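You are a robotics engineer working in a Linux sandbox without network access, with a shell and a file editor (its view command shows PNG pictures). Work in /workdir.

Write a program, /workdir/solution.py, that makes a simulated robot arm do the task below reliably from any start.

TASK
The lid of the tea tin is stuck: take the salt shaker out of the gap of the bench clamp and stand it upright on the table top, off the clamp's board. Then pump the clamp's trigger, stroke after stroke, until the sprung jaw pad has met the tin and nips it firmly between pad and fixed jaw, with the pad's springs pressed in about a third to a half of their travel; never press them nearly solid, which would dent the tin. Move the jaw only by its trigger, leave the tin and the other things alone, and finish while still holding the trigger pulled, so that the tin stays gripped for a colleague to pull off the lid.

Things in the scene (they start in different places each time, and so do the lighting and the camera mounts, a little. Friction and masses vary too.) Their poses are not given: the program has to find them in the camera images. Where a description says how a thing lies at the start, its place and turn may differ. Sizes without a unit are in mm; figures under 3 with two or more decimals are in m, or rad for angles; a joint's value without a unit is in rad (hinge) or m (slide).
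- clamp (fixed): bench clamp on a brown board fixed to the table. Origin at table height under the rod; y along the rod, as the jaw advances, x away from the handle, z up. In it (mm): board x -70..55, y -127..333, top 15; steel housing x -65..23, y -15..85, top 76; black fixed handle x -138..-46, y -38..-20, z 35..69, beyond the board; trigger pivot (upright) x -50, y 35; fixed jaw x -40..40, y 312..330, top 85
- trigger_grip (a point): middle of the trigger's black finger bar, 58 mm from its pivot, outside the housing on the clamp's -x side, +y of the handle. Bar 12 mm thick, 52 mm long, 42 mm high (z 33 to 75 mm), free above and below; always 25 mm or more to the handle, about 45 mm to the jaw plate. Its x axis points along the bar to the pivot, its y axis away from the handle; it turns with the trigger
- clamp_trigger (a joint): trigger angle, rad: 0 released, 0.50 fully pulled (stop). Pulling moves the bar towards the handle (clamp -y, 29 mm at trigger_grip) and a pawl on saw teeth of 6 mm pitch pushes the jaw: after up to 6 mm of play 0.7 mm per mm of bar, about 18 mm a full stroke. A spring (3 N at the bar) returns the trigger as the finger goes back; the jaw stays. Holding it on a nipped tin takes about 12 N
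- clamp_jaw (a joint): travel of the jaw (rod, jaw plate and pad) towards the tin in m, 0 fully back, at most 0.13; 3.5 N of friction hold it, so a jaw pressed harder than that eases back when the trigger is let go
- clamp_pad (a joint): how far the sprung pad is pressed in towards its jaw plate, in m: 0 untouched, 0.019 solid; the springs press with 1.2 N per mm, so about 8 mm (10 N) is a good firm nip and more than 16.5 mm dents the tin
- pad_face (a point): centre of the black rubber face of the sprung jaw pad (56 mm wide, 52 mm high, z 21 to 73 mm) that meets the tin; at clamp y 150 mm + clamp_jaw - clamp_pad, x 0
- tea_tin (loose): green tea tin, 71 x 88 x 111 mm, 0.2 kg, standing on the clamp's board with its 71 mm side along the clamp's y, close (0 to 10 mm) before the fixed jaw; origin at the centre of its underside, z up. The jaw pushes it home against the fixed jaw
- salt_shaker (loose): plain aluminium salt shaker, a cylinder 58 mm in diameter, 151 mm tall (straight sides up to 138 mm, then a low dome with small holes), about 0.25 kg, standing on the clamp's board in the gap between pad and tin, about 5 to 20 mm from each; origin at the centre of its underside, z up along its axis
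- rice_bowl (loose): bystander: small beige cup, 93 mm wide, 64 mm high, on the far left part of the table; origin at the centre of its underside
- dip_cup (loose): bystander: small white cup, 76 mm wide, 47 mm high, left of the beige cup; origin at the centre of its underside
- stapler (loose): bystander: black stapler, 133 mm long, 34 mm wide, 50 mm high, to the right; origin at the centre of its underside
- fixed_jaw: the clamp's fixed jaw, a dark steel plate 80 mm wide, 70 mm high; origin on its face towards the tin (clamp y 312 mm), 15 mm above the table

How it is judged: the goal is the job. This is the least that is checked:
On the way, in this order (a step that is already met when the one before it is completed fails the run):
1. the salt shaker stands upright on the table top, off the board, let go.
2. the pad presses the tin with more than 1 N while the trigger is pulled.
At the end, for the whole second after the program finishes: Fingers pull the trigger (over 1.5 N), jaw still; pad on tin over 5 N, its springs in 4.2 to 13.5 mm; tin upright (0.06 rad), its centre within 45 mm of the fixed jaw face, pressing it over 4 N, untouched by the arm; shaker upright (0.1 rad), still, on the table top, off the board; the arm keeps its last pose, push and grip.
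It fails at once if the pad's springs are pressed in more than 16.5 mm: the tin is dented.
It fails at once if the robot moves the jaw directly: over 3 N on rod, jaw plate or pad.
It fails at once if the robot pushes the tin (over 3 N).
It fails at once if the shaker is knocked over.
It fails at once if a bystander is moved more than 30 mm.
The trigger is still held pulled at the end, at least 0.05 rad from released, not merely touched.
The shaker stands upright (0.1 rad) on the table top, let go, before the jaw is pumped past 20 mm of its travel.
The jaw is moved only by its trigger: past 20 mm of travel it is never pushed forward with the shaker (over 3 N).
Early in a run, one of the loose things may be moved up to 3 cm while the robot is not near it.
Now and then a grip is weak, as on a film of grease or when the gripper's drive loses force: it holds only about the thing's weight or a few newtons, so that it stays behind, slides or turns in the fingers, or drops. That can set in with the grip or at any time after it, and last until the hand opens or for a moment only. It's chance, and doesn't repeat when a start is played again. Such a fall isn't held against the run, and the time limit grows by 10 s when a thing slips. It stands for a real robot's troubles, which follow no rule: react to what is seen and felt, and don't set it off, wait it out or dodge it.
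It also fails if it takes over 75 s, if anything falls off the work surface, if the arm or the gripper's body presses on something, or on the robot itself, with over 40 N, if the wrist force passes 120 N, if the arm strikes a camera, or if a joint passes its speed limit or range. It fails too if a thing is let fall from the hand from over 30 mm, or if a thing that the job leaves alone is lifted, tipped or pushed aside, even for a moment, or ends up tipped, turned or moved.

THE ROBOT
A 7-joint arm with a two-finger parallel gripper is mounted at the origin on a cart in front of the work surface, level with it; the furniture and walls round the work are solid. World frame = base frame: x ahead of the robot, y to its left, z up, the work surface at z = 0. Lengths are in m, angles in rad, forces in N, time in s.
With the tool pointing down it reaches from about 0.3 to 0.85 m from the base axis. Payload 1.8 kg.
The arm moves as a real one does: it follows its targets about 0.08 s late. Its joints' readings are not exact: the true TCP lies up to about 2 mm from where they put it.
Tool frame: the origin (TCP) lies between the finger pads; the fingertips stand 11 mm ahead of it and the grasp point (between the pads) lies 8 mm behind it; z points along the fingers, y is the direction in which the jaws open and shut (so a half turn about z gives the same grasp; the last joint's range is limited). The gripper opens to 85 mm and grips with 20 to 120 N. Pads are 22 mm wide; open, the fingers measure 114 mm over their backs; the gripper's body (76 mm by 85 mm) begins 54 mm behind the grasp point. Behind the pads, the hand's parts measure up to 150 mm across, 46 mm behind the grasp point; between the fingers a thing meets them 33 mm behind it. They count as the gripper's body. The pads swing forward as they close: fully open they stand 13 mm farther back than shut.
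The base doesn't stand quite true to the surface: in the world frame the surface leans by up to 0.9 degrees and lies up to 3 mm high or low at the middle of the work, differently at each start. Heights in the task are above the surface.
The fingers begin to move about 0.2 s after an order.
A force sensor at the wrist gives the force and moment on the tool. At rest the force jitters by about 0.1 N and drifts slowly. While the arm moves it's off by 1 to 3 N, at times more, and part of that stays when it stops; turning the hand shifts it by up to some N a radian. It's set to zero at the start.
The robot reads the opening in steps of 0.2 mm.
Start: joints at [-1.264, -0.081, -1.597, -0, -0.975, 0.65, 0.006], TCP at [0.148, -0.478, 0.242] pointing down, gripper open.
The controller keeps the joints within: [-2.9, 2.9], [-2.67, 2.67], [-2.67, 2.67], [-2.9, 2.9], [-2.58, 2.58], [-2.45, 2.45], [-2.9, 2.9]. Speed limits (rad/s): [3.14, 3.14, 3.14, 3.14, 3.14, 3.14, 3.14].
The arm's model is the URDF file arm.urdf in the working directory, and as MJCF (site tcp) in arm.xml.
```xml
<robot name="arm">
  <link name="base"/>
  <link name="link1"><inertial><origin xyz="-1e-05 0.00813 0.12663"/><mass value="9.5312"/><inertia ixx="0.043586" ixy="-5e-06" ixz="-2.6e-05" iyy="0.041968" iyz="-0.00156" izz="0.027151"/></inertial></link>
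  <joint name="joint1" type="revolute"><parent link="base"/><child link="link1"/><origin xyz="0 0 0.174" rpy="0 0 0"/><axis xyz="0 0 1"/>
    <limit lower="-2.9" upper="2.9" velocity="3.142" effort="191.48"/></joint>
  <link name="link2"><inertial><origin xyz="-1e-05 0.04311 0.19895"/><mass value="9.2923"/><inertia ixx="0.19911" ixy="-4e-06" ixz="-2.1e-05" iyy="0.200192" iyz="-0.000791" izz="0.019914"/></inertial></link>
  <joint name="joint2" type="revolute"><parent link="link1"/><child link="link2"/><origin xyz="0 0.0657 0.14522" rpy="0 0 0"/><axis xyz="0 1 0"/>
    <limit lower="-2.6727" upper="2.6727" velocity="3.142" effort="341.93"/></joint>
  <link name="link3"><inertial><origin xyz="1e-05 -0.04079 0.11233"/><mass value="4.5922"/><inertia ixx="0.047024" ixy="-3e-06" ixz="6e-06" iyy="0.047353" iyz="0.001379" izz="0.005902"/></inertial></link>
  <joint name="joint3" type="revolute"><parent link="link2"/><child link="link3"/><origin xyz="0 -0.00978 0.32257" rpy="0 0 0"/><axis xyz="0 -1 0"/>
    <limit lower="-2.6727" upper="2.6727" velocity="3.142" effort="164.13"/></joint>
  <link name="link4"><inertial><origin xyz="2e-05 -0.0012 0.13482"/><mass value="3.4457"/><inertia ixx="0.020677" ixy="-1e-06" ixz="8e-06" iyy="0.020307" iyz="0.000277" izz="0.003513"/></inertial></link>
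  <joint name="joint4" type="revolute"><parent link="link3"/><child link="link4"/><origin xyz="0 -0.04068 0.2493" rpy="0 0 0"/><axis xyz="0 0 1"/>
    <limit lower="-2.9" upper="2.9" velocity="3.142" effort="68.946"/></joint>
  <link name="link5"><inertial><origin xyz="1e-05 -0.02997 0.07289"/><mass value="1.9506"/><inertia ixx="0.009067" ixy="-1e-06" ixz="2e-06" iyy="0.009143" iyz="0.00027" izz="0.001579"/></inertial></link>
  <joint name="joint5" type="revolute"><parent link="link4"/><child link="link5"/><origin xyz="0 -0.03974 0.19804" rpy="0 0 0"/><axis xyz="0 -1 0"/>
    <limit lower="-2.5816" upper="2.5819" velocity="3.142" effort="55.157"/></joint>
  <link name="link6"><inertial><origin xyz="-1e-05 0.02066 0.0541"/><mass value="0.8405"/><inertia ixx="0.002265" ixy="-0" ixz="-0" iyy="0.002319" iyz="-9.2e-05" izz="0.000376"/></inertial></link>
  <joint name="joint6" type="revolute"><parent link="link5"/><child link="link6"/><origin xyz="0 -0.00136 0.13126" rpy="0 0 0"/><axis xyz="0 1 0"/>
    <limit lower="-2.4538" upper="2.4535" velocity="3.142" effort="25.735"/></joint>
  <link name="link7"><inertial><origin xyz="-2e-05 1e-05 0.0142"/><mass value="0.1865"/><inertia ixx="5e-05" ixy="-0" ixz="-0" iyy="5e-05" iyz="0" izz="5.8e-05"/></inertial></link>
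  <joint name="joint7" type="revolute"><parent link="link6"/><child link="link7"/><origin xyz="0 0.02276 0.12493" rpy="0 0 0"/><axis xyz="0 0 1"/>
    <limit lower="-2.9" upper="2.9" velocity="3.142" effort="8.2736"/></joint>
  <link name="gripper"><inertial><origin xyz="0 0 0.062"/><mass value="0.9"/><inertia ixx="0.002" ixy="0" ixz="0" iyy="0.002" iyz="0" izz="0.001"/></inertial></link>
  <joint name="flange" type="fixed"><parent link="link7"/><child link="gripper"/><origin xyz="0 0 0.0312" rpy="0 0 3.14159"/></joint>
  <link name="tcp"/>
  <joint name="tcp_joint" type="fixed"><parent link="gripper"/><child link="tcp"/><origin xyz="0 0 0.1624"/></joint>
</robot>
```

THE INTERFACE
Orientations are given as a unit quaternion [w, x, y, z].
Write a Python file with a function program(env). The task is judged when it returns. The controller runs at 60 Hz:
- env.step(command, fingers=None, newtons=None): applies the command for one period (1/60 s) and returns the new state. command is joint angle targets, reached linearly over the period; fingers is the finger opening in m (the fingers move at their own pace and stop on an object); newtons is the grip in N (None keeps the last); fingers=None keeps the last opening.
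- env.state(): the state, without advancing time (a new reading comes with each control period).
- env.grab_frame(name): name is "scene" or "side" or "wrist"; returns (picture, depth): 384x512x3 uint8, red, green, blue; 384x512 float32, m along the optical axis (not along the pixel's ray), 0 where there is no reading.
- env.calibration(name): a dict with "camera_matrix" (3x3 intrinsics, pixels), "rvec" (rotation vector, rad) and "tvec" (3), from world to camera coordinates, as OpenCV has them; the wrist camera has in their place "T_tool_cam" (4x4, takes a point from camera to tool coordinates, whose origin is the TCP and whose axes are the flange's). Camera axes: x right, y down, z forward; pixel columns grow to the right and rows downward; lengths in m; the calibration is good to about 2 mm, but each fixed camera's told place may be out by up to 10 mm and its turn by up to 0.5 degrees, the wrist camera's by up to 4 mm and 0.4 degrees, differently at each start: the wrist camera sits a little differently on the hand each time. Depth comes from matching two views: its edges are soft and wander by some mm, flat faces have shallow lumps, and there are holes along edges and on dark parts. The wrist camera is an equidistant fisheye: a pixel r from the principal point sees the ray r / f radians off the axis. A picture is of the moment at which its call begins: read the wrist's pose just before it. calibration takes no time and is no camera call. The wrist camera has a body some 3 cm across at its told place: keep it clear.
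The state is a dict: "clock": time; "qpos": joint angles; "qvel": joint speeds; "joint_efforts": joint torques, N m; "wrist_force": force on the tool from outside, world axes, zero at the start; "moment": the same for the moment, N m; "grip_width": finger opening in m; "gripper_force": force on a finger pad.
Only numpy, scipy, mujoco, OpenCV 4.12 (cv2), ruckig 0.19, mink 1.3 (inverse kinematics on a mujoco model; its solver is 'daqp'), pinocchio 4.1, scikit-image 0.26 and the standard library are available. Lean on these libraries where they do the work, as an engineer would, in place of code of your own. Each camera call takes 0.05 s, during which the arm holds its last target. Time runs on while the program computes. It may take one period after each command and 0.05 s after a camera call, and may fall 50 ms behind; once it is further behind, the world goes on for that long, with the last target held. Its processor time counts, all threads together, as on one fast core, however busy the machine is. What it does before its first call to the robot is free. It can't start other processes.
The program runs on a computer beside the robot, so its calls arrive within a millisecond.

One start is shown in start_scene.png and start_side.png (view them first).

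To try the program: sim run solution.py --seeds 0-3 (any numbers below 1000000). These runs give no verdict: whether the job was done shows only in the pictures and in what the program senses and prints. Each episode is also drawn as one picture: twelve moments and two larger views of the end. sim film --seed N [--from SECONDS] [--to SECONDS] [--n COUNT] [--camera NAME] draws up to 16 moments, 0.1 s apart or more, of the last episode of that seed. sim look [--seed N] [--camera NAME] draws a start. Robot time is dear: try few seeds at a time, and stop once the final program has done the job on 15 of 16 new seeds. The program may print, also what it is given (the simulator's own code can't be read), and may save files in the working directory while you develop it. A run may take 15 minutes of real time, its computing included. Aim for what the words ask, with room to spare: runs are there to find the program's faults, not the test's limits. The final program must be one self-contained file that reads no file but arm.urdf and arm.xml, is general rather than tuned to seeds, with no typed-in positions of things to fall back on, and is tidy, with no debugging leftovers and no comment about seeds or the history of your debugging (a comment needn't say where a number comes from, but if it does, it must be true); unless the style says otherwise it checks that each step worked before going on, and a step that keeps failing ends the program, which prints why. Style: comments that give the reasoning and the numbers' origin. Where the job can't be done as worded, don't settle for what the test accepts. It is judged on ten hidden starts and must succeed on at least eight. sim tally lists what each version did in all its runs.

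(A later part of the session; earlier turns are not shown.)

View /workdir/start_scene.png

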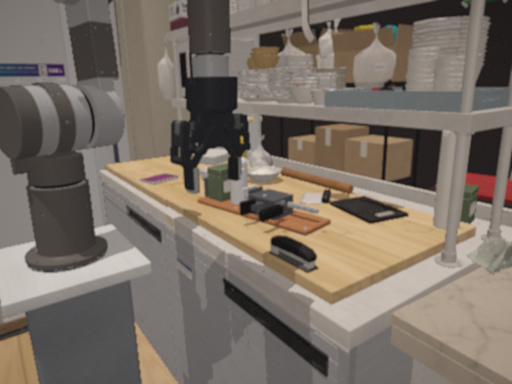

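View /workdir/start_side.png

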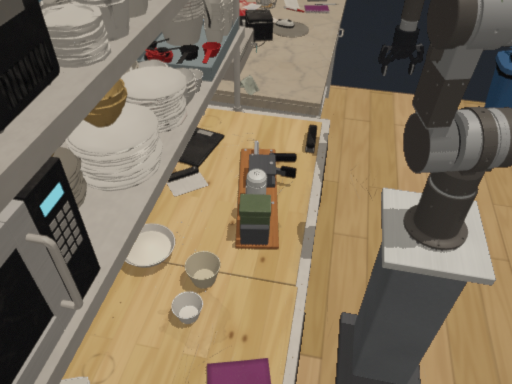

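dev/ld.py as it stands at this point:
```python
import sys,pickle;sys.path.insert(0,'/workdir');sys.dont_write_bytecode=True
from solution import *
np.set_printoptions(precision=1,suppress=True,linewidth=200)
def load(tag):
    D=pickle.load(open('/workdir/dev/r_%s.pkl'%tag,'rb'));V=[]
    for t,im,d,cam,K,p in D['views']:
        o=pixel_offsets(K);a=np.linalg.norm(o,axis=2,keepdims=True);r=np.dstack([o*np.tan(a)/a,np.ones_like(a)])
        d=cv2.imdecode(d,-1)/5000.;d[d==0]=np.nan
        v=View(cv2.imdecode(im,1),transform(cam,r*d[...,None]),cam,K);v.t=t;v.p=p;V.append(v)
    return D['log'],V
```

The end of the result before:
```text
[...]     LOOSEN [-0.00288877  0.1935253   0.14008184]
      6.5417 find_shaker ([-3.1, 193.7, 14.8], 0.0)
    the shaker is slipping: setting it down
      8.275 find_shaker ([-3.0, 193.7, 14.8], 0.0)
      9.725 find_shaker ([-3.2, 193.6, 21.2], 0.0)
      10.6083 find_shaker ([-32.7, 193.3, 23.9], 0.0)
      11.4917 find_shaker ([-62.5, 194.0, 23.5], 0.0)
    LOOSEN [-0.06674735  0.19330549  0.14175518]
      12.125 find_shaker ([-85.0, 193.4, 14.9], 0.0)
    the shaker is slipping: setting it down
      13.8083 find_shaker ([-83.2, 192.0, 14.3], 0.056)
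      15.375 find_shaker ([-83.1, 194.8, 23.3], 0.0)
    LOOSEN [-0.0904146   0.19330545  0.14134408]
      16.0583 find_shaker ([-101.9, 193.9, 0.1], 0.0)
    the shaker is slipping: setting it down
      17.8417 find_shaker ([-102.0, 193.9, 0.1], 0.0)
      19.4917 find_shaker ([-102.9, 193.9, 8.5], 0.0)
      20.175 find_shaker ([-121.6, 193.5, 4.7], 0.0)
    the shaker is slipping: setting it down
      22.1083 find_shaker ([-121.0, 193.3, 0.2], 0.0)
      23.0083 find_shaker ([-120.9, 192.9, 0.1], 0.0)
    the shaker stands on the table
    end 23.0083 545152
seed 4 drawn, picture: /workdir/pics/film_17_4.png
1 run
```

```bash
cd /workdir; python - <<'E'
import sys;sys.path.insert(0,'dev')
from ld import *
L,V=load('545152');print(L[(L[:,0]>18.4)&(L[:,0]<21.6)][::8])
E
cat solution.py | sed -n '1,75p;335,700p'
```

```text
[[  18.4 -102.3  193.8  118.3   -0.4    0.4    1.  -102.   193.9  119.1   85.1    0. ]
 [  18.5 -102.8  193.6  117.6   -0.7    0.8   -0.1 -102.   193.9  119.1   79.4    0. ]
 [  18.7 -102.7  193.7  117.7   -0.8    0.6   -0.  -102.   193.9  119.1   61.     0. ]
 [  18.8 -102.2  194.   118.    -0.5    1.3   -1.6 -102.   193.9  119.1   56.4   55.3]
 [  18.9 -102.4  193.7  117.9   -0.1    0.4    0.6 -102.   193.8  120.1   56.4   55.7]
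 [  19.1 -102.8  193.7  118.1   -0.2    1.1   -3.  -102.   193.4  125.    56.4   55.3]
 [  19.2 -102.7  193.6  124.    -0.8    0.4   -1.8 -102.   193.3  127.1   56.4   55.3]
 [  19.3 -101.6  194.1  126.6   -0.2    0.8   -2.1 -102.   193.3  127.1   56.4   55.3]
 [  19.5 -102.3  193.8  126.6   -0.2    0.7   -2.2 -102.   193.3  127.1   56.4   55.3]
 [  19.7 -102.5  193.7  126.9   -0.5    0.7   -2.9 -105.   193.3  127.1   56.4   55.3]
 [  19.8 -104.3  194.2  131.1    0.4    0.7   -1.5 -114.2  193.3  127.1   56.4   55.3]
 [  19.9 -117.   193.3  129.2   -0.9    0.6   -1.6 -121.5  193.3  127.1   56.8   15.7]
 [  20.1 -121.3  193.4  128.3   -0.     0.6   -2.4 -121.5  193.3  127.1   56.    60.3]
 [  20.2 -121.2  193.3  128.3   -0.3    0.6   -2.3 -121.5  193.3  126.8   56.    60.3]
 [  20.4 -121.8  193.1  127.8   -0.1    0.5   -2.2 -121.5  193.3  125.3   56.    60.3]
 [  20.5 -122.5  192.8  126.3   -0.5    0.7   -2.3 -121.5  193.3  125.3   56.    60.3]
 [  20.6 -122.   193.1  125.9   -0.3    0.9   -2.1 -121.5  193.3  125.3   56.    60.3]
 [  20.8 -121.9  193.1  125.5   -0.4    0.8   -2.2 -121.5  193.3  124.7   56.    60.3]
 [  20.9 -121.8  193.2  124.5   -0.4    0.6   -2.2 -121.5  193.3  123.9   56.    60.3]
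 [  21.  -121.7  193.1  123.7   -0.8    0.6   -0.1 -121.5  193.3  123.1   56.    60.7]
 [  21.2 -121.6  193.1  123.7   -1.7    0.     4.6 -121.5  193.3  122.5   56.    61.1]
 [  21.3 -121.6  193.2  123.7   -1.8   -0.4    5.7 -121.5  193.3  123.    56.    61.2]
 [  21.4 -121.6  193.2  123.7   -1.9   -0.4    5.6 -121.5  193.3  123.    56.    61.2]
 [  21.6 -120.9  193.6  122.8   -0.7    0.4    0.  -121.5  193.3  123.    66.7    0. ]]
"""Clear the salt shaker out of the bench clamp, then pump the clamp shut on the tea tin.

1. The side camera finds the clamp roughly, the wrist camera exactly.
2. The shaker is gripped from above, carried out of the gap sideways and stood on a free
   patch of table. The wrist camera watches it in the fingers on the way.
3. The shut fingers hook the trigger and pump it until the pad is at the tin. A last stroke
   presses the springs in, judged both by sight (the rod's tail behind the housing) and by
   feel (the pull on the trigger), and is held.

Lengths are in m, angles in rad, forces in N. Positions are in the clamp's frame (x away
from the handle, y as the jaw advances, z up from the table) unless called "world".
"""
import cv2
import mink
import mujoco
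import numpy as np
from ruckig import InputParameter, Ruckig, Trajectory
from scipy import ndimage
from scipy.optimize import least_squares
from scipy.spatial import cKDTree
from scipy.spatial.transform import Rotation
from scipy.special import expit

cv2.setNumThreads(1)
PERIOD = 1 / 60
UP = np.array([0.0, 0.0, 1.0])

# Top faces as (x0, x1, y0, y1, z), from the task's description.
BOARD = (-0.070, 0.055, -0.127, 0.333, 0.015)
HOUSING = (-0.065, 0.023, -0.015, 0.085, 0.076)
TIN = (-0.044, 0.044, 0.236, 0.307, 0.126)      # in the middle of its 10 mm of play
PAD = (-0.028, 0.028, 0.141, 0.150, 0.073)      # with the jaw fully back
BOARD_TOP = BOARD[4]

SHAKER_RADIUS, SHAKER_SHOULDER, SHAKER_HEIGHT = 0.029, 0.138, 0.151
# TCP above the shaker's base: the pads lie on its straight side, and its dome stays
# 9 mm short of the palm, which is 41 mm behind the TCP.
GRASP_HEIGHT = 0.119
HOVER_HEIGHT = SHAKER_HEIGHT + 0.022    # fingertips clear the dome, knuckles stay low
OPEN = 0.085
GRIP_FORCE = 50.0                       # twenty times the shaker's weight
LIFT = 0.008                            # well clear of the board, and no height to fall from
HOP = 0.035                             # way carried between two looks at the shaker
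BUMP_FORCE = 25.0                       # no move should meet this much; 40 N is the limit

PIVOT = np.array([-0.050, 0.035, 0.0])
FULL_PULL = 0.50            # half pulled, the bar lies along x (measured in wrist pictures)
PAWL_ARM = 0.7 * 0.058      # jaw travel per rad of trigger
TOOTH = 0.006               # the most play that a stroke can begin with
HOOK_ARM = 0.060            # the fingers bear on about the middle of the bar
HOOK_HEIGHT = 0.062         # of the TCP: only the pads reach below the bar's top, by 24 mm
PAD_STIFFNESS = 1200.0
NIP = 0.008                 # midway between a third and a half of the springs' 19 mm
# Where the rod's tail is when the pad just touches a tin that is home: the fixed jaw, less
# the tin, less 268 mm from the pad's face to the tail (measured in wrist pictures).
TAIL_AT_TOUCH = 0.312 - 0.071 - 0.268
ROD_TOP = 0.056             # measured in wrist pictures


class Failure(Exception):
    """A step did not work; the message says why."""


# ---------------------------------------------------------------------------- geometry

def pose(position, rotation=np.eye(3)):
    matrix = np.eye(4)
    matrix[:3, :3], matrix[:3, 3] = rotation, position
    return matrix


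def transform(matrix, points):
    return points @ matrix[:3, :3].T + matrix[:3, 3]


    """The centre of the shaker's base and its lean (a rotation), within 70 mm of `near`."""
    cloud = cloud[np.linalg.norm(cloud[:, :2] - near[:2], axis=1) < 0.07]
    # Nothing else stands this high: the tin's lid is 40 mm below the shaker's top.
    dome = cloud[abs(cloud[:, 2] - near[2] - SHAKER_HEIGHT) < 0.032]
    if len(dome) < 300:
        raise Failure("no standing shaker in view")
    centre = np.median(dome[:, :2], axis=0)
    for _ in range(3):
        crown = dome[np.linalg.norm(dome[:, :2] - centre, axis=1) < SHAKER_RADIUS - 0.004]
        if len(crown) < 100:
            raise Failure("no standing shaker in view")
        top = np.percentile(crown[:, 2], 90)
        centre = crown[crown[:, 2] > top - 0.005, :2].mean(axis=0)
    points = cloud[(np.linalg.norm(cloud[:, :2] - centre, axis=1) < SHAKER_RADIUS + 0.006)
                   & (cloud[:, 2] > top - 0.08) & (cloud[:, 2] < top + 0.005)]
    points = points[::max(1, len(points) // 1200)]
    # The profile is a straight side and a quarter ellipse. It is convex, so the distance
    # to it is the greatest distance to any of its tangents.
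    angles = np.linspace(0, np.pi / 2, 10)
    normals = np.array([np.cos(angles), np.sin(angles)])
    dome_height = SHAKER_HEIGHT - SHAKER_SHOULDER
    tangents = np.hypot(SHAKER_RADIUS * normals[0], dome_height * normals[1])

    def lean_of(guess):
        return Rotation.from_rotvec([*guess[3:], 0])

    def misfit(guess):
        offsets, axis = points - guess[:3], lean_of(guess).apply(UP)
        along = offsets @ axis
        across = np.linalg.norm(offsets - np.outer(along, axis), axis=1)
        return (np.c_[across, along] @ normals - tangents).max(axis=1)

    fit = least_squares(misfit, [*centre, top - dome_height, 0, 0], loss="cauchy", f_scale=0.001,
                        x_scale=[1, 1, 1, 20, 20], ftol=1e-4, max_nfev=25)
    if np.median(abs(fit.fun)) > 0.002:
        raise Failure("what is in view does not have the shaker's shape")
    lean = lean_of(fit.x)
    if lean.magnitude() < 0.045:        # depth noise alone gives nearly this much
        lean = Rotation.identity()
    return fit.x[:3] - SHAKER_SHOULDER * lean.apply(UP), lean


def choose_spot(cloud, overhead, gap_y):
    """A place for the shaker beside the gap: on bare table, with room for the arm above it."""
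    grid = Grid((-0.25, gap_y - 0.1225), (0.25, gap_y + 0.1225), 0.005)
    bare = ndimage.binary_closing(grid.count(cloud[abs(cloud[:, 2]) < 0.005]) > 0)
    room = ndimage.distance_transform_edt(bare) * grid.cell - grid.cell / 2 - SHAKER_RADIUS
    row = room.shape[1] // 2
    spots, room = grid.centres[:, row], room[:, row]
    # The wrist is about 50 mm in radius. The tenth nearest point, as stray ones occur.
    headroom = cKDTree(overhead[:, :2]).query(spots, k=[10])[0][:, 0] - 0.05
    off_board = outside(BOARD, spots) - SHAKER_RADIUS
    margin = np.minimum.reduce([room, headroom, off_board])
    # 20 mm all round is plenty; of such spots take the nearest, on the robot's side if any.
    merit = np.minimum(margin, 0.02) - 0.05 * off_board - 0.002 * (spots[:, 0] > 0)
    merit[off_board > 0.04] = -np.inf       # farther out, something could stand in the way
    best = merit.argmax()
    if margin[best] < 0.006:
        raise Failure("no free place for the shaker on either side of the clamp")
    return np.array([*spots[best], 0.0])


def seen_nip(view):
    """How far the springs are in, going by the rod's tail; negative for a gap still open.

    While the tail is beyond the picture's edge, the gap is wider than this says.
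    """
    y, x = np.mgrid[-0.06:HOUSING[2] - 0.0005:0.0002, -0.001:0.0031:0.0005]
    along_rod = np.dstack([x, y, np.full_like(x, ROD_TOP)])
    red, _, blue = view.colours(along_rod).mean(axis=1).T
    board = view.colours(along_rod + [0.013, 0, 0])
    # Blue beyond the brown board's own share: none on the board, lit or in shade.
    steel = blue - red * np.nanmedian(board[..., 2] / (board[..., 0] + 1))
    return y[np.argmax(steel > 0.4 * np.nanmax(steel)), 0] - TAIL_AT_TOUCH


# ------------------------------------------------------------------- finding the clamp

def survey(arm, camera):
    """Make the clamp's frame the arm's. Returns a view of it and the furniture overhead."""
    side = fixed_camera_cloud(arm.env, "side")
    rough = find_clamp(side, np.radians(np.arange(-90, 91, 6)))
    yaw = np.arctan2(rough[1, 0], rough[0, 0])
    # From over the board's near edge the whole clamp is in view, and the shelves are far.
    arm.move(transform(rough, np.array([-0.07, 0.13, 0.27])), turn(yaw) @ GRASP_HAND, speed=0.35)
    arm.rest()
    view = camera.look()
    clamp = find_clamp(view.cloud(), yaw + np.radians(np.arange(-10, 11, 2)))
    clamp = clamp @ refine_clamp(view.in_frame(clamp))
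    arm.frame = clamp
    # Higher than anything on the table, and ahead of where the arm was parked.
    overhead = side[(side[:, 2] > 0.22) & (side[:, 2] < 0.55) & (side[:, 0] > 0.35)]
    return view.in_frame(clamp), transform(np.linalg.inv(clamp), overhead)


# -------------------------------------------------------------------------- the shaker

def middle_of_gap(view, shaker):
    """The y midway between the pad's face and the tin."""
    pad, tin = view.top_face(PAD, 0.02), view.top_face(TIN, 0.04)
    pad, tin = (points[np.linalg.norm(points[:, :2] - shaker[:2], axis=1) > SHAKER_RADIUS + 0.008]
                for points in (pad, tin))
    if len(pad) < 30 or len(tin) < 300:
        raise Failure("the pad or the tin was not found")
    return (np.percentile(pad[:, 1], 98) + np.percentile(tin[:, 1], 1)) / 2


def look_at_shaker(arm, camera, near):
    """A new view and the shaker's base and lean in it; looks again if it may be rocking."""
    for looks_left in (2, 1, 0):
        arm.rest(0.2)
        view = camera.look()
        cloud = view.cloud()
        x, y, z = transform(np.linalg.inv(arm.tcp()), cloud).T
        fingers = (abs(y) > arm.state["grip_width"] / 2 - 0.003) & (abs(x) < 0.025) & (z < 0.016)
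        palm = z < -0.038
        try:
            return view, *find_shaker(cloud[~(fingers | palm)], near)
        except Failure:
            if not looks_left:
                raise


def clear_of_board(base):
    return outside(BOARD, base) > SHAKER_RADIUS + 0.005


def stands_on_table(base, lean):
    return lean.magnitude() < 0.08 and abs(base[2]) < 0.006 and clear_of_board(base)


def carry(arm, camera, base, spot):
    """Take the gripped shaker towards `spot`, but stop if it slips. Returns where it is.

    It travels along the jaws' axis, so the pads keep it upright.
    """
    def grip_is_weak():
        return arm.state["gripper_force"] < GRIP_FORCE / 3

    held_at = arm.tcp()[2, 3] - base[2]
    start = np.array([base[0], spot[1], base[2] + LIFT])
    end = np.array([spot[0], spot[1], start[2]])
    hops = int(np.ceil(np.linalg.norm(end - start) / HOP))
    for waypoint in np.linspace(start, end, hops + 1):
        weak = arm.move(waypoint + GRASP_HEIGHT * UP, GRASP_HAND, speed=0.1, accel=0.5,
                        until=grip_is_weak)
        _, base, lean = look_at_shaker(arm, camera, arm.target() - GRASP_HEIGHT * UP)
        sunk = arm.tcp()[2, 3] - base[2] - held_at
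        if weak or sunk > LIFT / 2 or lean.magnitude() > 0.1:
            print("the shaker is slipping: setting it down")
            break
    return base


def set_down(arm, base):
    """Lower the shaker until it is felt to rest, and let go. Returns where its base is."""
    over_board = not clear_of_board(base) and base[2] > BOARD_TOP - 0.005
    ground = BOARD_TOP if over_board else 0.0
    height = base[2] - ground
    landing = arm.target() - height * UP
    if height > 0.004:
        arm.move(landing + 0.003 * UP, speed=0.06)
    hanging = arm.rest()[2]
    # 5 N is twice its weight and above the sensor's noise in motion.
    if arm.move(landing - 0.004 * UP, speed=0.006, until=lambda: arm.force()[2] - hanging > 5):
        arm.move(arm.target() + 0.0005 * UP)    # the way that the lagging arm had yet to go
    # On the board's edge it cannot stand alone: there the fingers stay close, to prop it.
    on_edge = over_board and outside(BOARD, base) > -0.01
    arm.fingers(2 * SHAKER_RADIUS + 0.012 if on_edge else OPEN)
    return np.array([*base[:2], ground])


def clear_shaker(arm, camera, overview, overhead):
    """Stand the shaker on the table, gripping it anew until it is seen standing there."""
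    base, _ = find_shaker(overview.cloud(), np.array([0, (PAD[3] + TIN[2]) / 2, BOARD_TOP]))
    # Down first, then across: higher up, the open hand would come near the shelf.
    arm.move([min(base[0], -0.05), base[1], BOARD_TOP + HOVER_HEIGHT + 0.01], GRASP_HAND)
    arm.move(base + HOVER_HEIGHT * UP)
    view, base, lean = look_at_shaker(arm, camera, base)    # it may have been moved meanwhile
    gap_y = middle_of_gap(view, base)
    spot = choose_spot(np.vstack([overview.cloud(), view.cloud()]), overhead, gap_y)
    arm.move(base + HOVER_HEIGHT * UP)
    for _ in range(5):
        # Gripped along its own axis, a shaker left leaning by a slip comes upright with the hand.
        arm.move(base + GRASP_HEIGHT * lean.apply(UP), lean.as_matrix() @ GRASP_HAND, speed=0.12)
        if abs(arm.fingers(0.0) - 2 * SHAKER_RADIUS) < 0.006:
            base = set_down(arm, carry(arm, camera, base, spot))
        else:
            print("the fingers did not close on the shaker")
            arm.fingers(OPEN)
        _, base, lean = look_at_shaker(arm, camera, base)
        if stands_on_table(base, lean):
            break
    else:
        raise Failure("the shaker could not be stood on the table in five tries")
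    if arm.state["grip_width"] < OPEN - 0.005:
        arm.fingers(OPEN)
    arm.move([*arm.target()[:2], HOVER_HEIGHT])
    _, base, lean = look_at_shaker(arm, camera, base)
    if not stands_on_table(base, lean):
        raise Failure("the shaker did not stay standing when the hand left it")
    print("the shaker stands on the table")


# ------------------------------------------------------------------------- the trigger

class Trigger:
    """The shut fingers as a hook in front of the trigger's bar; its spring brings it back.

    Trigger and handle together are wider than the gripper opens, so the arm does the pulling.
    """

    def __init__(self, arm):
        self.arm = arm
        self.correction = np.zeros(3)   # from where the bar is seen to where it is felt
        self.unloaded = np.zeros(3)     # the force sensor's reading off the bar

    @staticmethod
    def lever(angle):
        """From the pivot to where the fingers bear, on the face of the 12 mm thick bar."""
        return turn(angle - FULL_PULL / 2) @ [-HOOK_ARM, 0.006, 0]

    def hook(self, angle):
        """The TCP position that holds the trigger at this angle."""
        on_bar = PIVOT + self.lever(angle) + HOOK_HEIGHT * UP
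        finger_edge = PUMP_HAND @ [0.011, 0.007, 0]     # half a pad's width, a finger's thickness
        return on_bar - finger_edge + self.correction

    def reach(self, camera):
        """Put the fingers 12 mm in front of the bar, after a fresh look from above it."""
        start = self.hook(-0.2)
        self.arm.move([*start[:2], HOVER_HEIGHT], PUMP_HAND)
        self.arm.rest()
        self.arm.frame = self.arm.frame @ refine_clamp(camera.look())
        if self.arm.fingers(0.0, newtons=100) > 0.004:
            raise Failure("the fingers did not shut")
        self.arm.move(start, speed=0.15)
        self.unloaded = self.arm.rest()

    def _pull(self, angle, speed, limit):
        return self.arm.move(self.hook(angle), speed=speed, accel=0.4,
                             until=lambda: (self.arm.force() - self.unloaded)[1] > limit)

    def pull(self, angle, speed=0.04, limit=11.0):
        """Pull to an angle, or to `limit` (a dent takes 19 N). Returns the turning force."""
        self._pull(angle, speed, limit)
        on_bar = self.unloaded - self.arm.rest(0.3)
        return np.cross(self.lever(angle), on_bar)[2] / HOOK_ARM

    def find_stop(self, free_pull):
        """Feel for the end of the stroke, which takes out the camera's and the arm's errors."""
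        if not self._pull(FULL_PULL + 0.2, 0.012, free_pull + 4):
            raise Failure("the trigger's stop was not felt")
        self.correction[1] += self.arm.tcp()[1, 3] - self.hook(FULL_PULL)[1]
        self.arm.rest(0.1)

    def release(self):
        """Back off the bar altogether, and take a new zero for the force there."""
        self.arm.move(self.hook(-0.12), speed=0.06, accel=0.4)
        self.unloaded = self.arm.rest(0.3)


def close_gap(trigger, camera):
    """Pump until the pad is at the tin. Returns the pull that the unloaded jaw needs."""
    midway = 0.28       # past the play, and about where the last stroke will be held
    free_pulls = [trigger.pull(midway)]
    if free_pulls[0] < 1.5:
        raise Failure("the fingers missed the trigger")
    trigger.find_stop(free_pulls[0])
    for _ in range(10):     # five or six full strokes should do
        gap = -seen_nip(camera.look())
        if gap < 0:
            break
        trigger.release()
        if gap > 0.022:     # not even a tin 10 mm off home is met by midway
            free_pulls.append(trigger.pull(midway))
            if free_pulls[-1] > np.median(free_pulls) + 3:
                print("the tin is felt sooner than it was seen")
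                break
        # 2 mm beyond touching with the most play, and no more than the nip with none.
        trigger.pull(min(FULL_PULL, (gap + TOOTH + 0.002) / PAWL_ARM))
    else:
        raise Failure("pumping does not bring the pad to the tin")
    print("the pad is at the tin")
    return np.median(free_pulls)


def nip_tin(trigger, camera, free_pull):
    """One more stroke, in shrinking steps, until the springs are in by NIP; then hold it."""
    def measure(angle):
        extra_pull = trigger.pull(angle, speed=0.02, limit=15.0) - free_pull
        return seen_nip(camera.look()), extra_pull * HOOK_ARM / PAWL_ARM / PAD_STIFFNESS

    for _ in range(3):
        trigger.release()
        angle = 0.1     # let go, the jaw has eased back to under 3 mm; this adds 4 at most
        while angle < FULL_PULL - 0.02:
            seen, felt = measure(angle)
            # Their mean, but never far below the greater: too much is what does harm.
            missing = NIP - max((seen + felt) / 2, seen - 0.0015, felt - 0.0015)
            if missing < 0.0004:
                trigger.arm.rest(0.8)       # let arm and jaw settle before judging
                seen, felt = measure(angle)
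                break
            angle += missing / PAWL_ARM     # play and give only make the jaw fall short
        print(f"springs in by {seen * 1000:.1f} mm as seen, {felt * 1000:.1f} mm as felt")
        if abs((seen + felt) / 2 - NIP) < 0.001 and abs(seen - felt) < 0.003:
            return
    raise Failure("the nip could not be set: sight and feel do not both confirm it")


def program(env):
    arm = Arm(env)
    camera = WristCamera(arm)
    trigger = Trigger(arm)
    try:
        camera.centre_on_fingers()
        overview, overhead = survey(arm, camera)
        clear_shaker(arm, camera, overview, overhead)
        trigger.reach(camera)
        free_pull = close_gap(trigger, camera)
        nip_tin(trigger, camera, free_pull)
        print("done: holding the trigger with the tin nipped")
    except Failure as failure:
        print(f"stopped: {failure}")
```

```bash
cd /workdir; python - <<'E'
s=open('solution.py').read()
a=s.index("        if not self._pull(FULL_PULL + 0.2");b=s.index("    def release(self)")
s=s[:a]+'''        for _ in range(3):
            self._pull(FULL_PULL + 0.2, 0.012, free_pull + 4)
            if (self.arm.rest() - self.unloaded)[1] > free_pull + 3:    # not just noise in motion
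                self.correction[1] += self.arm.tcp()[1, 3] - self.hook(FULL_PULL)[1]
                return
        raise Failure("the trigger's stop was not felt")

'''+s[b:]
s=s.replace("PAD = (-0.028, 0.028, 0.141, 0.150, 0.073)      # with the jaw fully back","PAD = (-0.028, 0.028, 0.141, 0.150, 0.073)      # jaw fully back; thickness from wrist pictures")
open('solution.py','w').write(s)
E
sim run solution.py --seeds 100-103
```

```text
seed 100: ran (40.97 s, 0.17 s of it while the program computed)
  peaks (forces smoothed over 0.04 s; joint_speed as a share of its limit): {'wrist_N': 13.73, 'joint_speed': 0.37}
  printed:
    the shaker stands on the table
    the pad is at the tin
    springs in by 7.6 mm as seen, 7.8 mm as felt
    done: holding the trigger with the tin nipped
seed 101: ran (41.17 s, 0.17 s of it while the program computed)
  peaks (forces smoothed over 0.04 s; joint_speed as a share of its limit): {'wrist_N': 12.62, 'joint_speed': 0.41}
  printed:
    the shaker stands on the table
    the pad is at the tin
    springs in by 7.4 mm as seen, 8.3 mm as felt
    done: holding the trigger with the tin nipped
seed 102: ran (40.73 s, 0.12 s of it while the program computed)
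  peaks (forces smoothed over 0.04 s; joint_speed as a share of its limit): {'wrist_N': 13.32, 'joint_speed': 0.39}
  printed:
    the shaker stands on the table
    the pad is at the tin
    springs in by 7.6 mm as seen, 7.9 mm as felt
    done: holding the trigger with the tin nipped
seed 103: ran (39.01 s, 0.12 s of it while the program computed)
  peaks (forces smoothed over 0.04 s; joint_speed as a share of its limit): {'wrist_N': 12.59, 'joint_speed': 0.4}
  printed:
    the shaker stands on the table
    the pad is at the tin
    springs in by 7.6 mm as seen, 7.8 mm as felt
    done: holding the trigger with the tin nipped
seed 100 drawn, picture: /workdir/pics/film_21_100.png
seed 101 drawn, picture: /workdir/pics/film_21_101.png
seed 102 drawn, picture: /workdir/pics/film_21_102.png
seed 103 drawn, picture: /workdir/pics/film_21_103.png
4 run
```

```bash
cd /workdir; sim run solution.py --seeds 104-107 | grep -v drawn; cat > dev/m.py <<'E'
import cv2,glob,sys,numpy as np
I=[]
for s in range(int(sys.argv[1]),int(sys.argv[1])+8):
    i=cv2.resize(cv2.imread(sorted(glob.glob('pics/film_*_%d.png'%s))[-1])[675:],None,fx=.8,fy=.8,interpolation=3);cv2.putText(i,str(s),(200,350),0,1,(0,255,0),2);I.append(i)
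cv2.imwrite('dev/a.png',np.vstack([np.hstack(I[i:i+2]) for i in range(0,8,2)]))
E
python dev/m.py 100
```

View /workdir/dev/a.png

```text
seed 104: ran (41.61 s, 0.17 s of it while the program computed)
  peaks (forces smoothed over 0.04 s; joint_speed as a share of its limit): {'wrist_N': 12.87, 'joint_speed': 0.4}
  printed:
    the shaker stands on the table
    the pad is at the tin
    springs in by 7.8 mm as seen, 7.8 mm as felt
    done: holding the trigger with the tin nipped
seed 105: ran (42.5 s, 0.12 s of it while the program computed)
  peaks (forces smoothed over 0.04 s; joint_speed as a share of its limit): {'wrist_N': 14.28, 'joint_speed': 0.31}
  printed:
    the shaker stands on the table
    the pad is at the tin
    springs in by 7.8 mm as seen, 7.5 mm as felt
    done: holding the trigger with the tin nipped
seed 106: ran (40.73 s, 0.12 s of it while the program computed)
  peaks (forces smoothed over 0.04 s; joint_speed as a share of its limit): {'wrist_N': 12.99, 'joint_speed': 0.41}
  printed:
    the shaker stands on the table
    the pad is at the tin
    springs in by 7.8 mm as seen, 8.3 mm as felt
    done: holding the trigger with the tin nipped
seed 107: ran (39.69 s, 0.19 s of it while the program computed)
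  peaks (forces smoothed over 0.04 s; joint_speed as a share of its limit): {'wrist_N': 13.55, 'joint_speed': 0.33}
  printed:
    the shaker stands on the table
    the pad is at the tin
    springs in by 8.0 mm as seen, 7.6 mm as felt
    done: holding the trigger with the tin nipped
4 run
```

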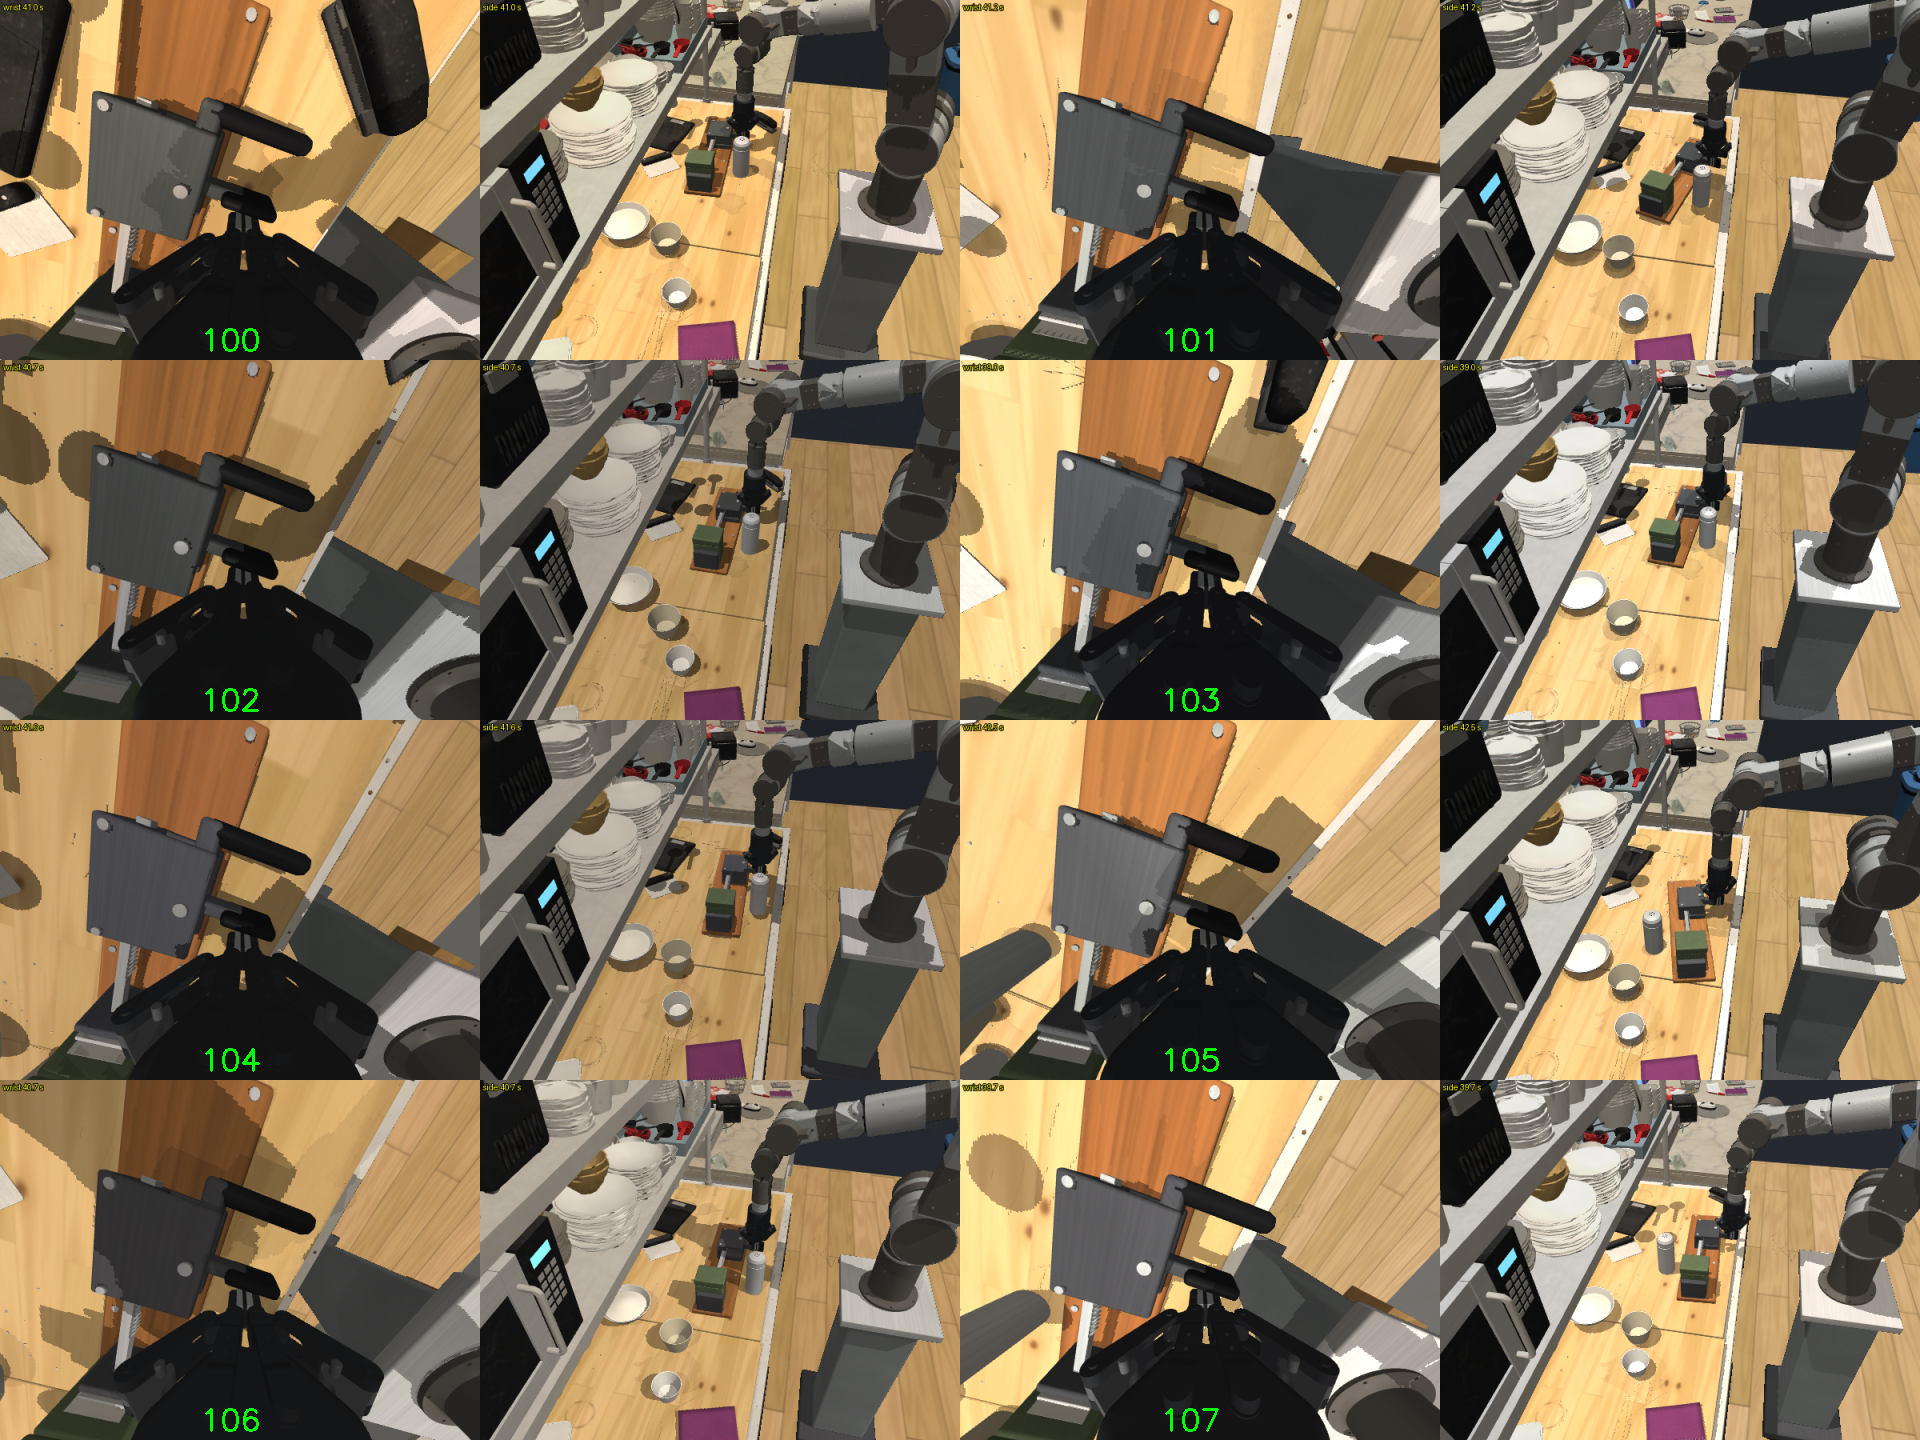

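```bash
cd /workdir; sim run solution.py --seeds 108-111 | grep -v drawn; sim run solution.py --seeds 112-115 | grep -v drawn; python dev/m.py 108
```

View /workdir/dev/a.png

```text
seed 108: ran (40.28 s, 0.11 s of it while the program computed)
  peaks (forces smoothed over 0.04 s; joint_speed as a share of its limit): {'wrist_N': 13.15, 'joint_speed': 0.39}
  printed:
    the shaker stands on the table
    the pad is at the tin
    springs in by 7.6 mm as seen, 7.9 mm as felt
    done: holding the trigger with the tin nipped
seed 109: ran (39.73 s, 0.12 s of it while the program computed)
  peaks (forces smoothed over 0.04 s; joint_speed as a share of its limit): {'wrist_N': 12.41, 'joint_speed': 0.4}
  printed:
    the shaker stands on the table
    the pad is at the tin
    springs in by 7.4 mm as seen, 8.2 mm as felt
    done: holding the trigger with the tin nipped
seed 110: ran (39.22 s, 0.17 s of it while the program computed)
  peaks (forces smoothed over 0.04 s; joint_speed as a share of its limit): {'wrist_N': 12.77, 'joint_speed': 0.39}
  printed:
    the shaker stands on the table
    the pad is at the tin
    springs in by 7.4 mm as seen, 8.4 mm as felt
    done: holding the trigger with the tin nipped
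seed 111: ran (39.99 s, 0.17 s of it while the program computed)
  peaks (forces smoothed over 0.04 s; joint_speed as a share of its limit): {'wrist_N': 12.65, 'joint_speed': 0.41}
  printed:
    the shaker stands on the table
    the pad is at the tin
    springs in by 7.6 mm as seen, 8.0 mm as felt
    done: holding the trigger with the tin nipped
4 run
seed 112: ran (42.79 s, 0.11 s of it while the program computed)
  peaks (forces smoothed over 0.04 s; joint_speed as a share of its limit): {'wrist_N': 12.0, 'joint_speed': 0.39}
  printed:
    the shaker stands on the table
    the pad is at the tin
    springs in by 7.8 mm as seen, 7.9 mm as felt
    done: holding the trigger with the tin nipped
seed 113: ran (42.34 s, 0.11 s of it while the program computed)
  peaks (forces smoothed over 0.04 s; joint_speed as a share of its limit): {'wrist_N': 11.6, 'joint_speed': 0.34}
  printed:
    the shaker stands on the table
    the pad is at the tin
    springs in by 8.0 mm as seen, 7.9 mm as felt
    done: holding the trigger with the tin nipped
seed 114: ran (41.24 s, 0.11 s of it while the program computed)
  peaks (forces smoothed over 0.04 s; joint_speed as a share of its limit): {'wrist_N': 13.58, 'joint_speed': 0.36}
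  printed:
    the shaker stands on the table
    the pad is at the tin
    springs in by 7.6 mm as seen, 7.6 mm as felt
    done: holding the trigger with the tin nipped
seed 115: ran (37.79 s, 0.11 s of it while the program computed)
  peaks (forces smoothed over 0.04 s; joint_speed as a share of its limit): {'wrist_N': 13.41, 'joint_speed': 0.38}
  printed:
    the shaker stands on the table
    the pad is at the tin
    springs in by 7.8 mm as seen, 7.5 mm as felt
    done: holding the trigger with the tin nipped
4 run
```

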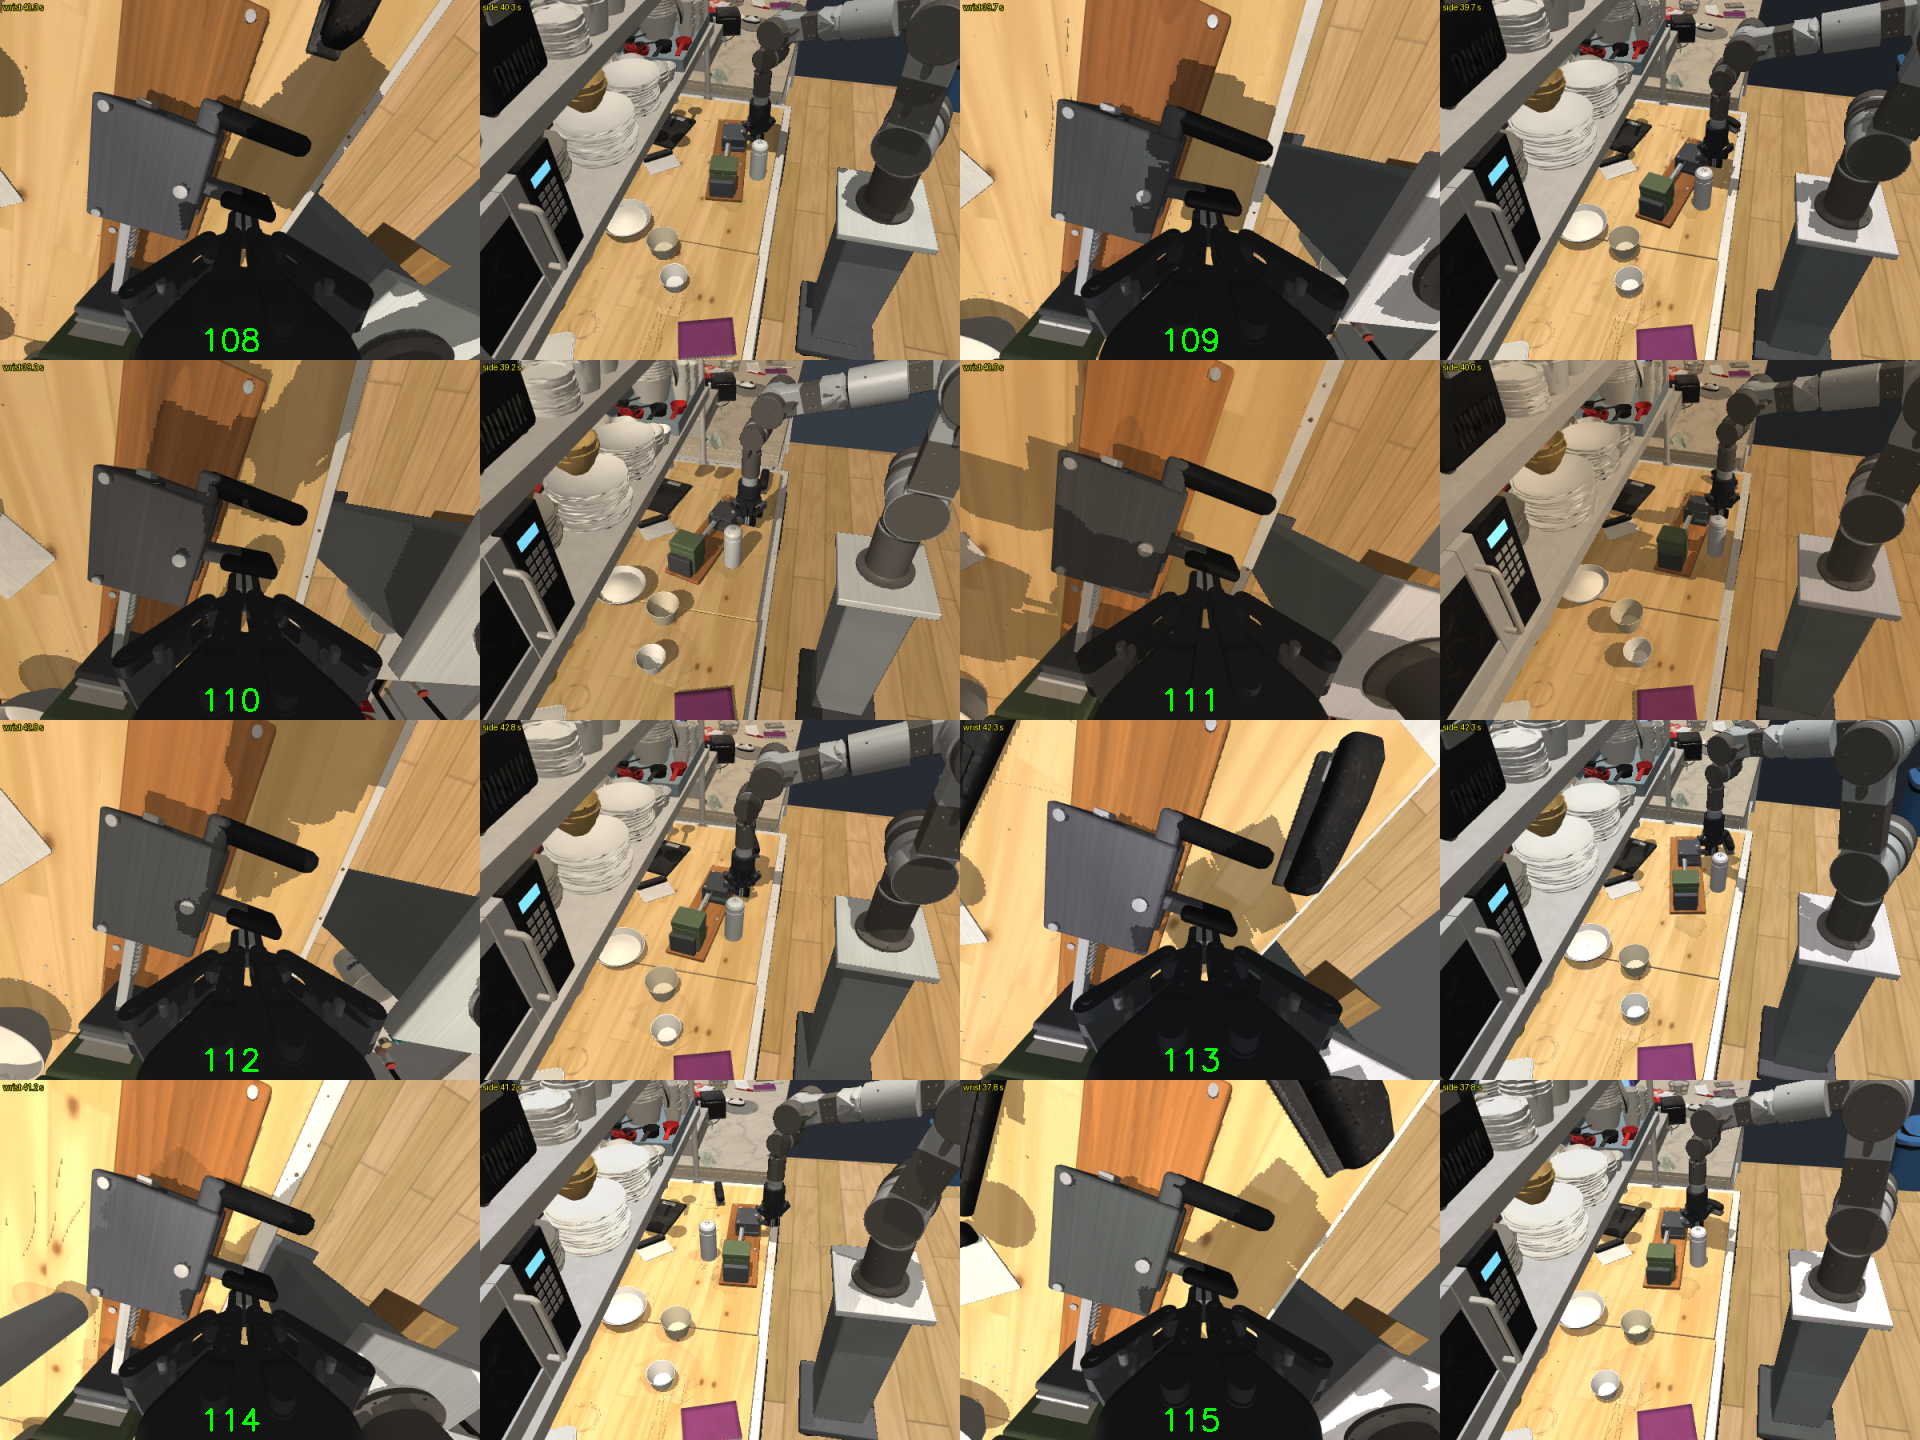

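```bash
cd /workdir; sim tally; grep -niE "seed|debug|pickle|open\(" solution.py; rm -rf __pycache__; wc -l solution.py
```

```text
version 1, dev/p0.py: 4 runs, on seeds 0-3; peak wrist force 1 N, highest fall 0 mm, largest shift of a thing to be left alone 0 mm
version 2, dev/p1.py: 1 runs, on seeds 1; peak wrist force 2 N, highest fall 0 mm, largest shift of a thing to be left alone 0 mm
version 3, dev/t.py: 1 runs, on seeds 0; peak wrist force 9 N, highest fall 0 mm, largest shift of a thing to be left alone 0 mm
version 4, dev/t.py: 1 runs, on seeds 1; peak wrist force 16 N, highest fall 0 mm, largest shift of a thing to be left alone 0 mm
version 5, dev/t.py: 3 runs, on seeds 2-4; peak wrist force 13 N, highest fall 0 mm, largest shift of a thing to be left alone 0 mm
version 6, dev/t.py: 4 runs, on seeds 7,9,19,23; peak wrist force 16 N, highest fall 0 mm, largest shift of a thing to be left alone 0 mm
version 7, dev/t.py: 1 runs, on seeds 4; peak wrist force 8 N, highest fall 2 mm, largest shift of a thing to be left alone 0 mm
version 8, dev/t.py: 1 runs, on seeds 4; peak wrist force 14 N, highest fall 2 mm, largest shift of a thing to be left alone 0 mm
version 9, dev/t.py: 1 runs, on seeds 4; peak wrist force 8 N, highest fall 14 mm, largest shift of a thing to be left alone 0 mm
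version 10, solution.py as it stands: 16 runs, on seeds 100-115; peak wrist force 14 N, highest fall 0 mm, largest shift of a thing to be left alone 0 mm
661 solution.py
```

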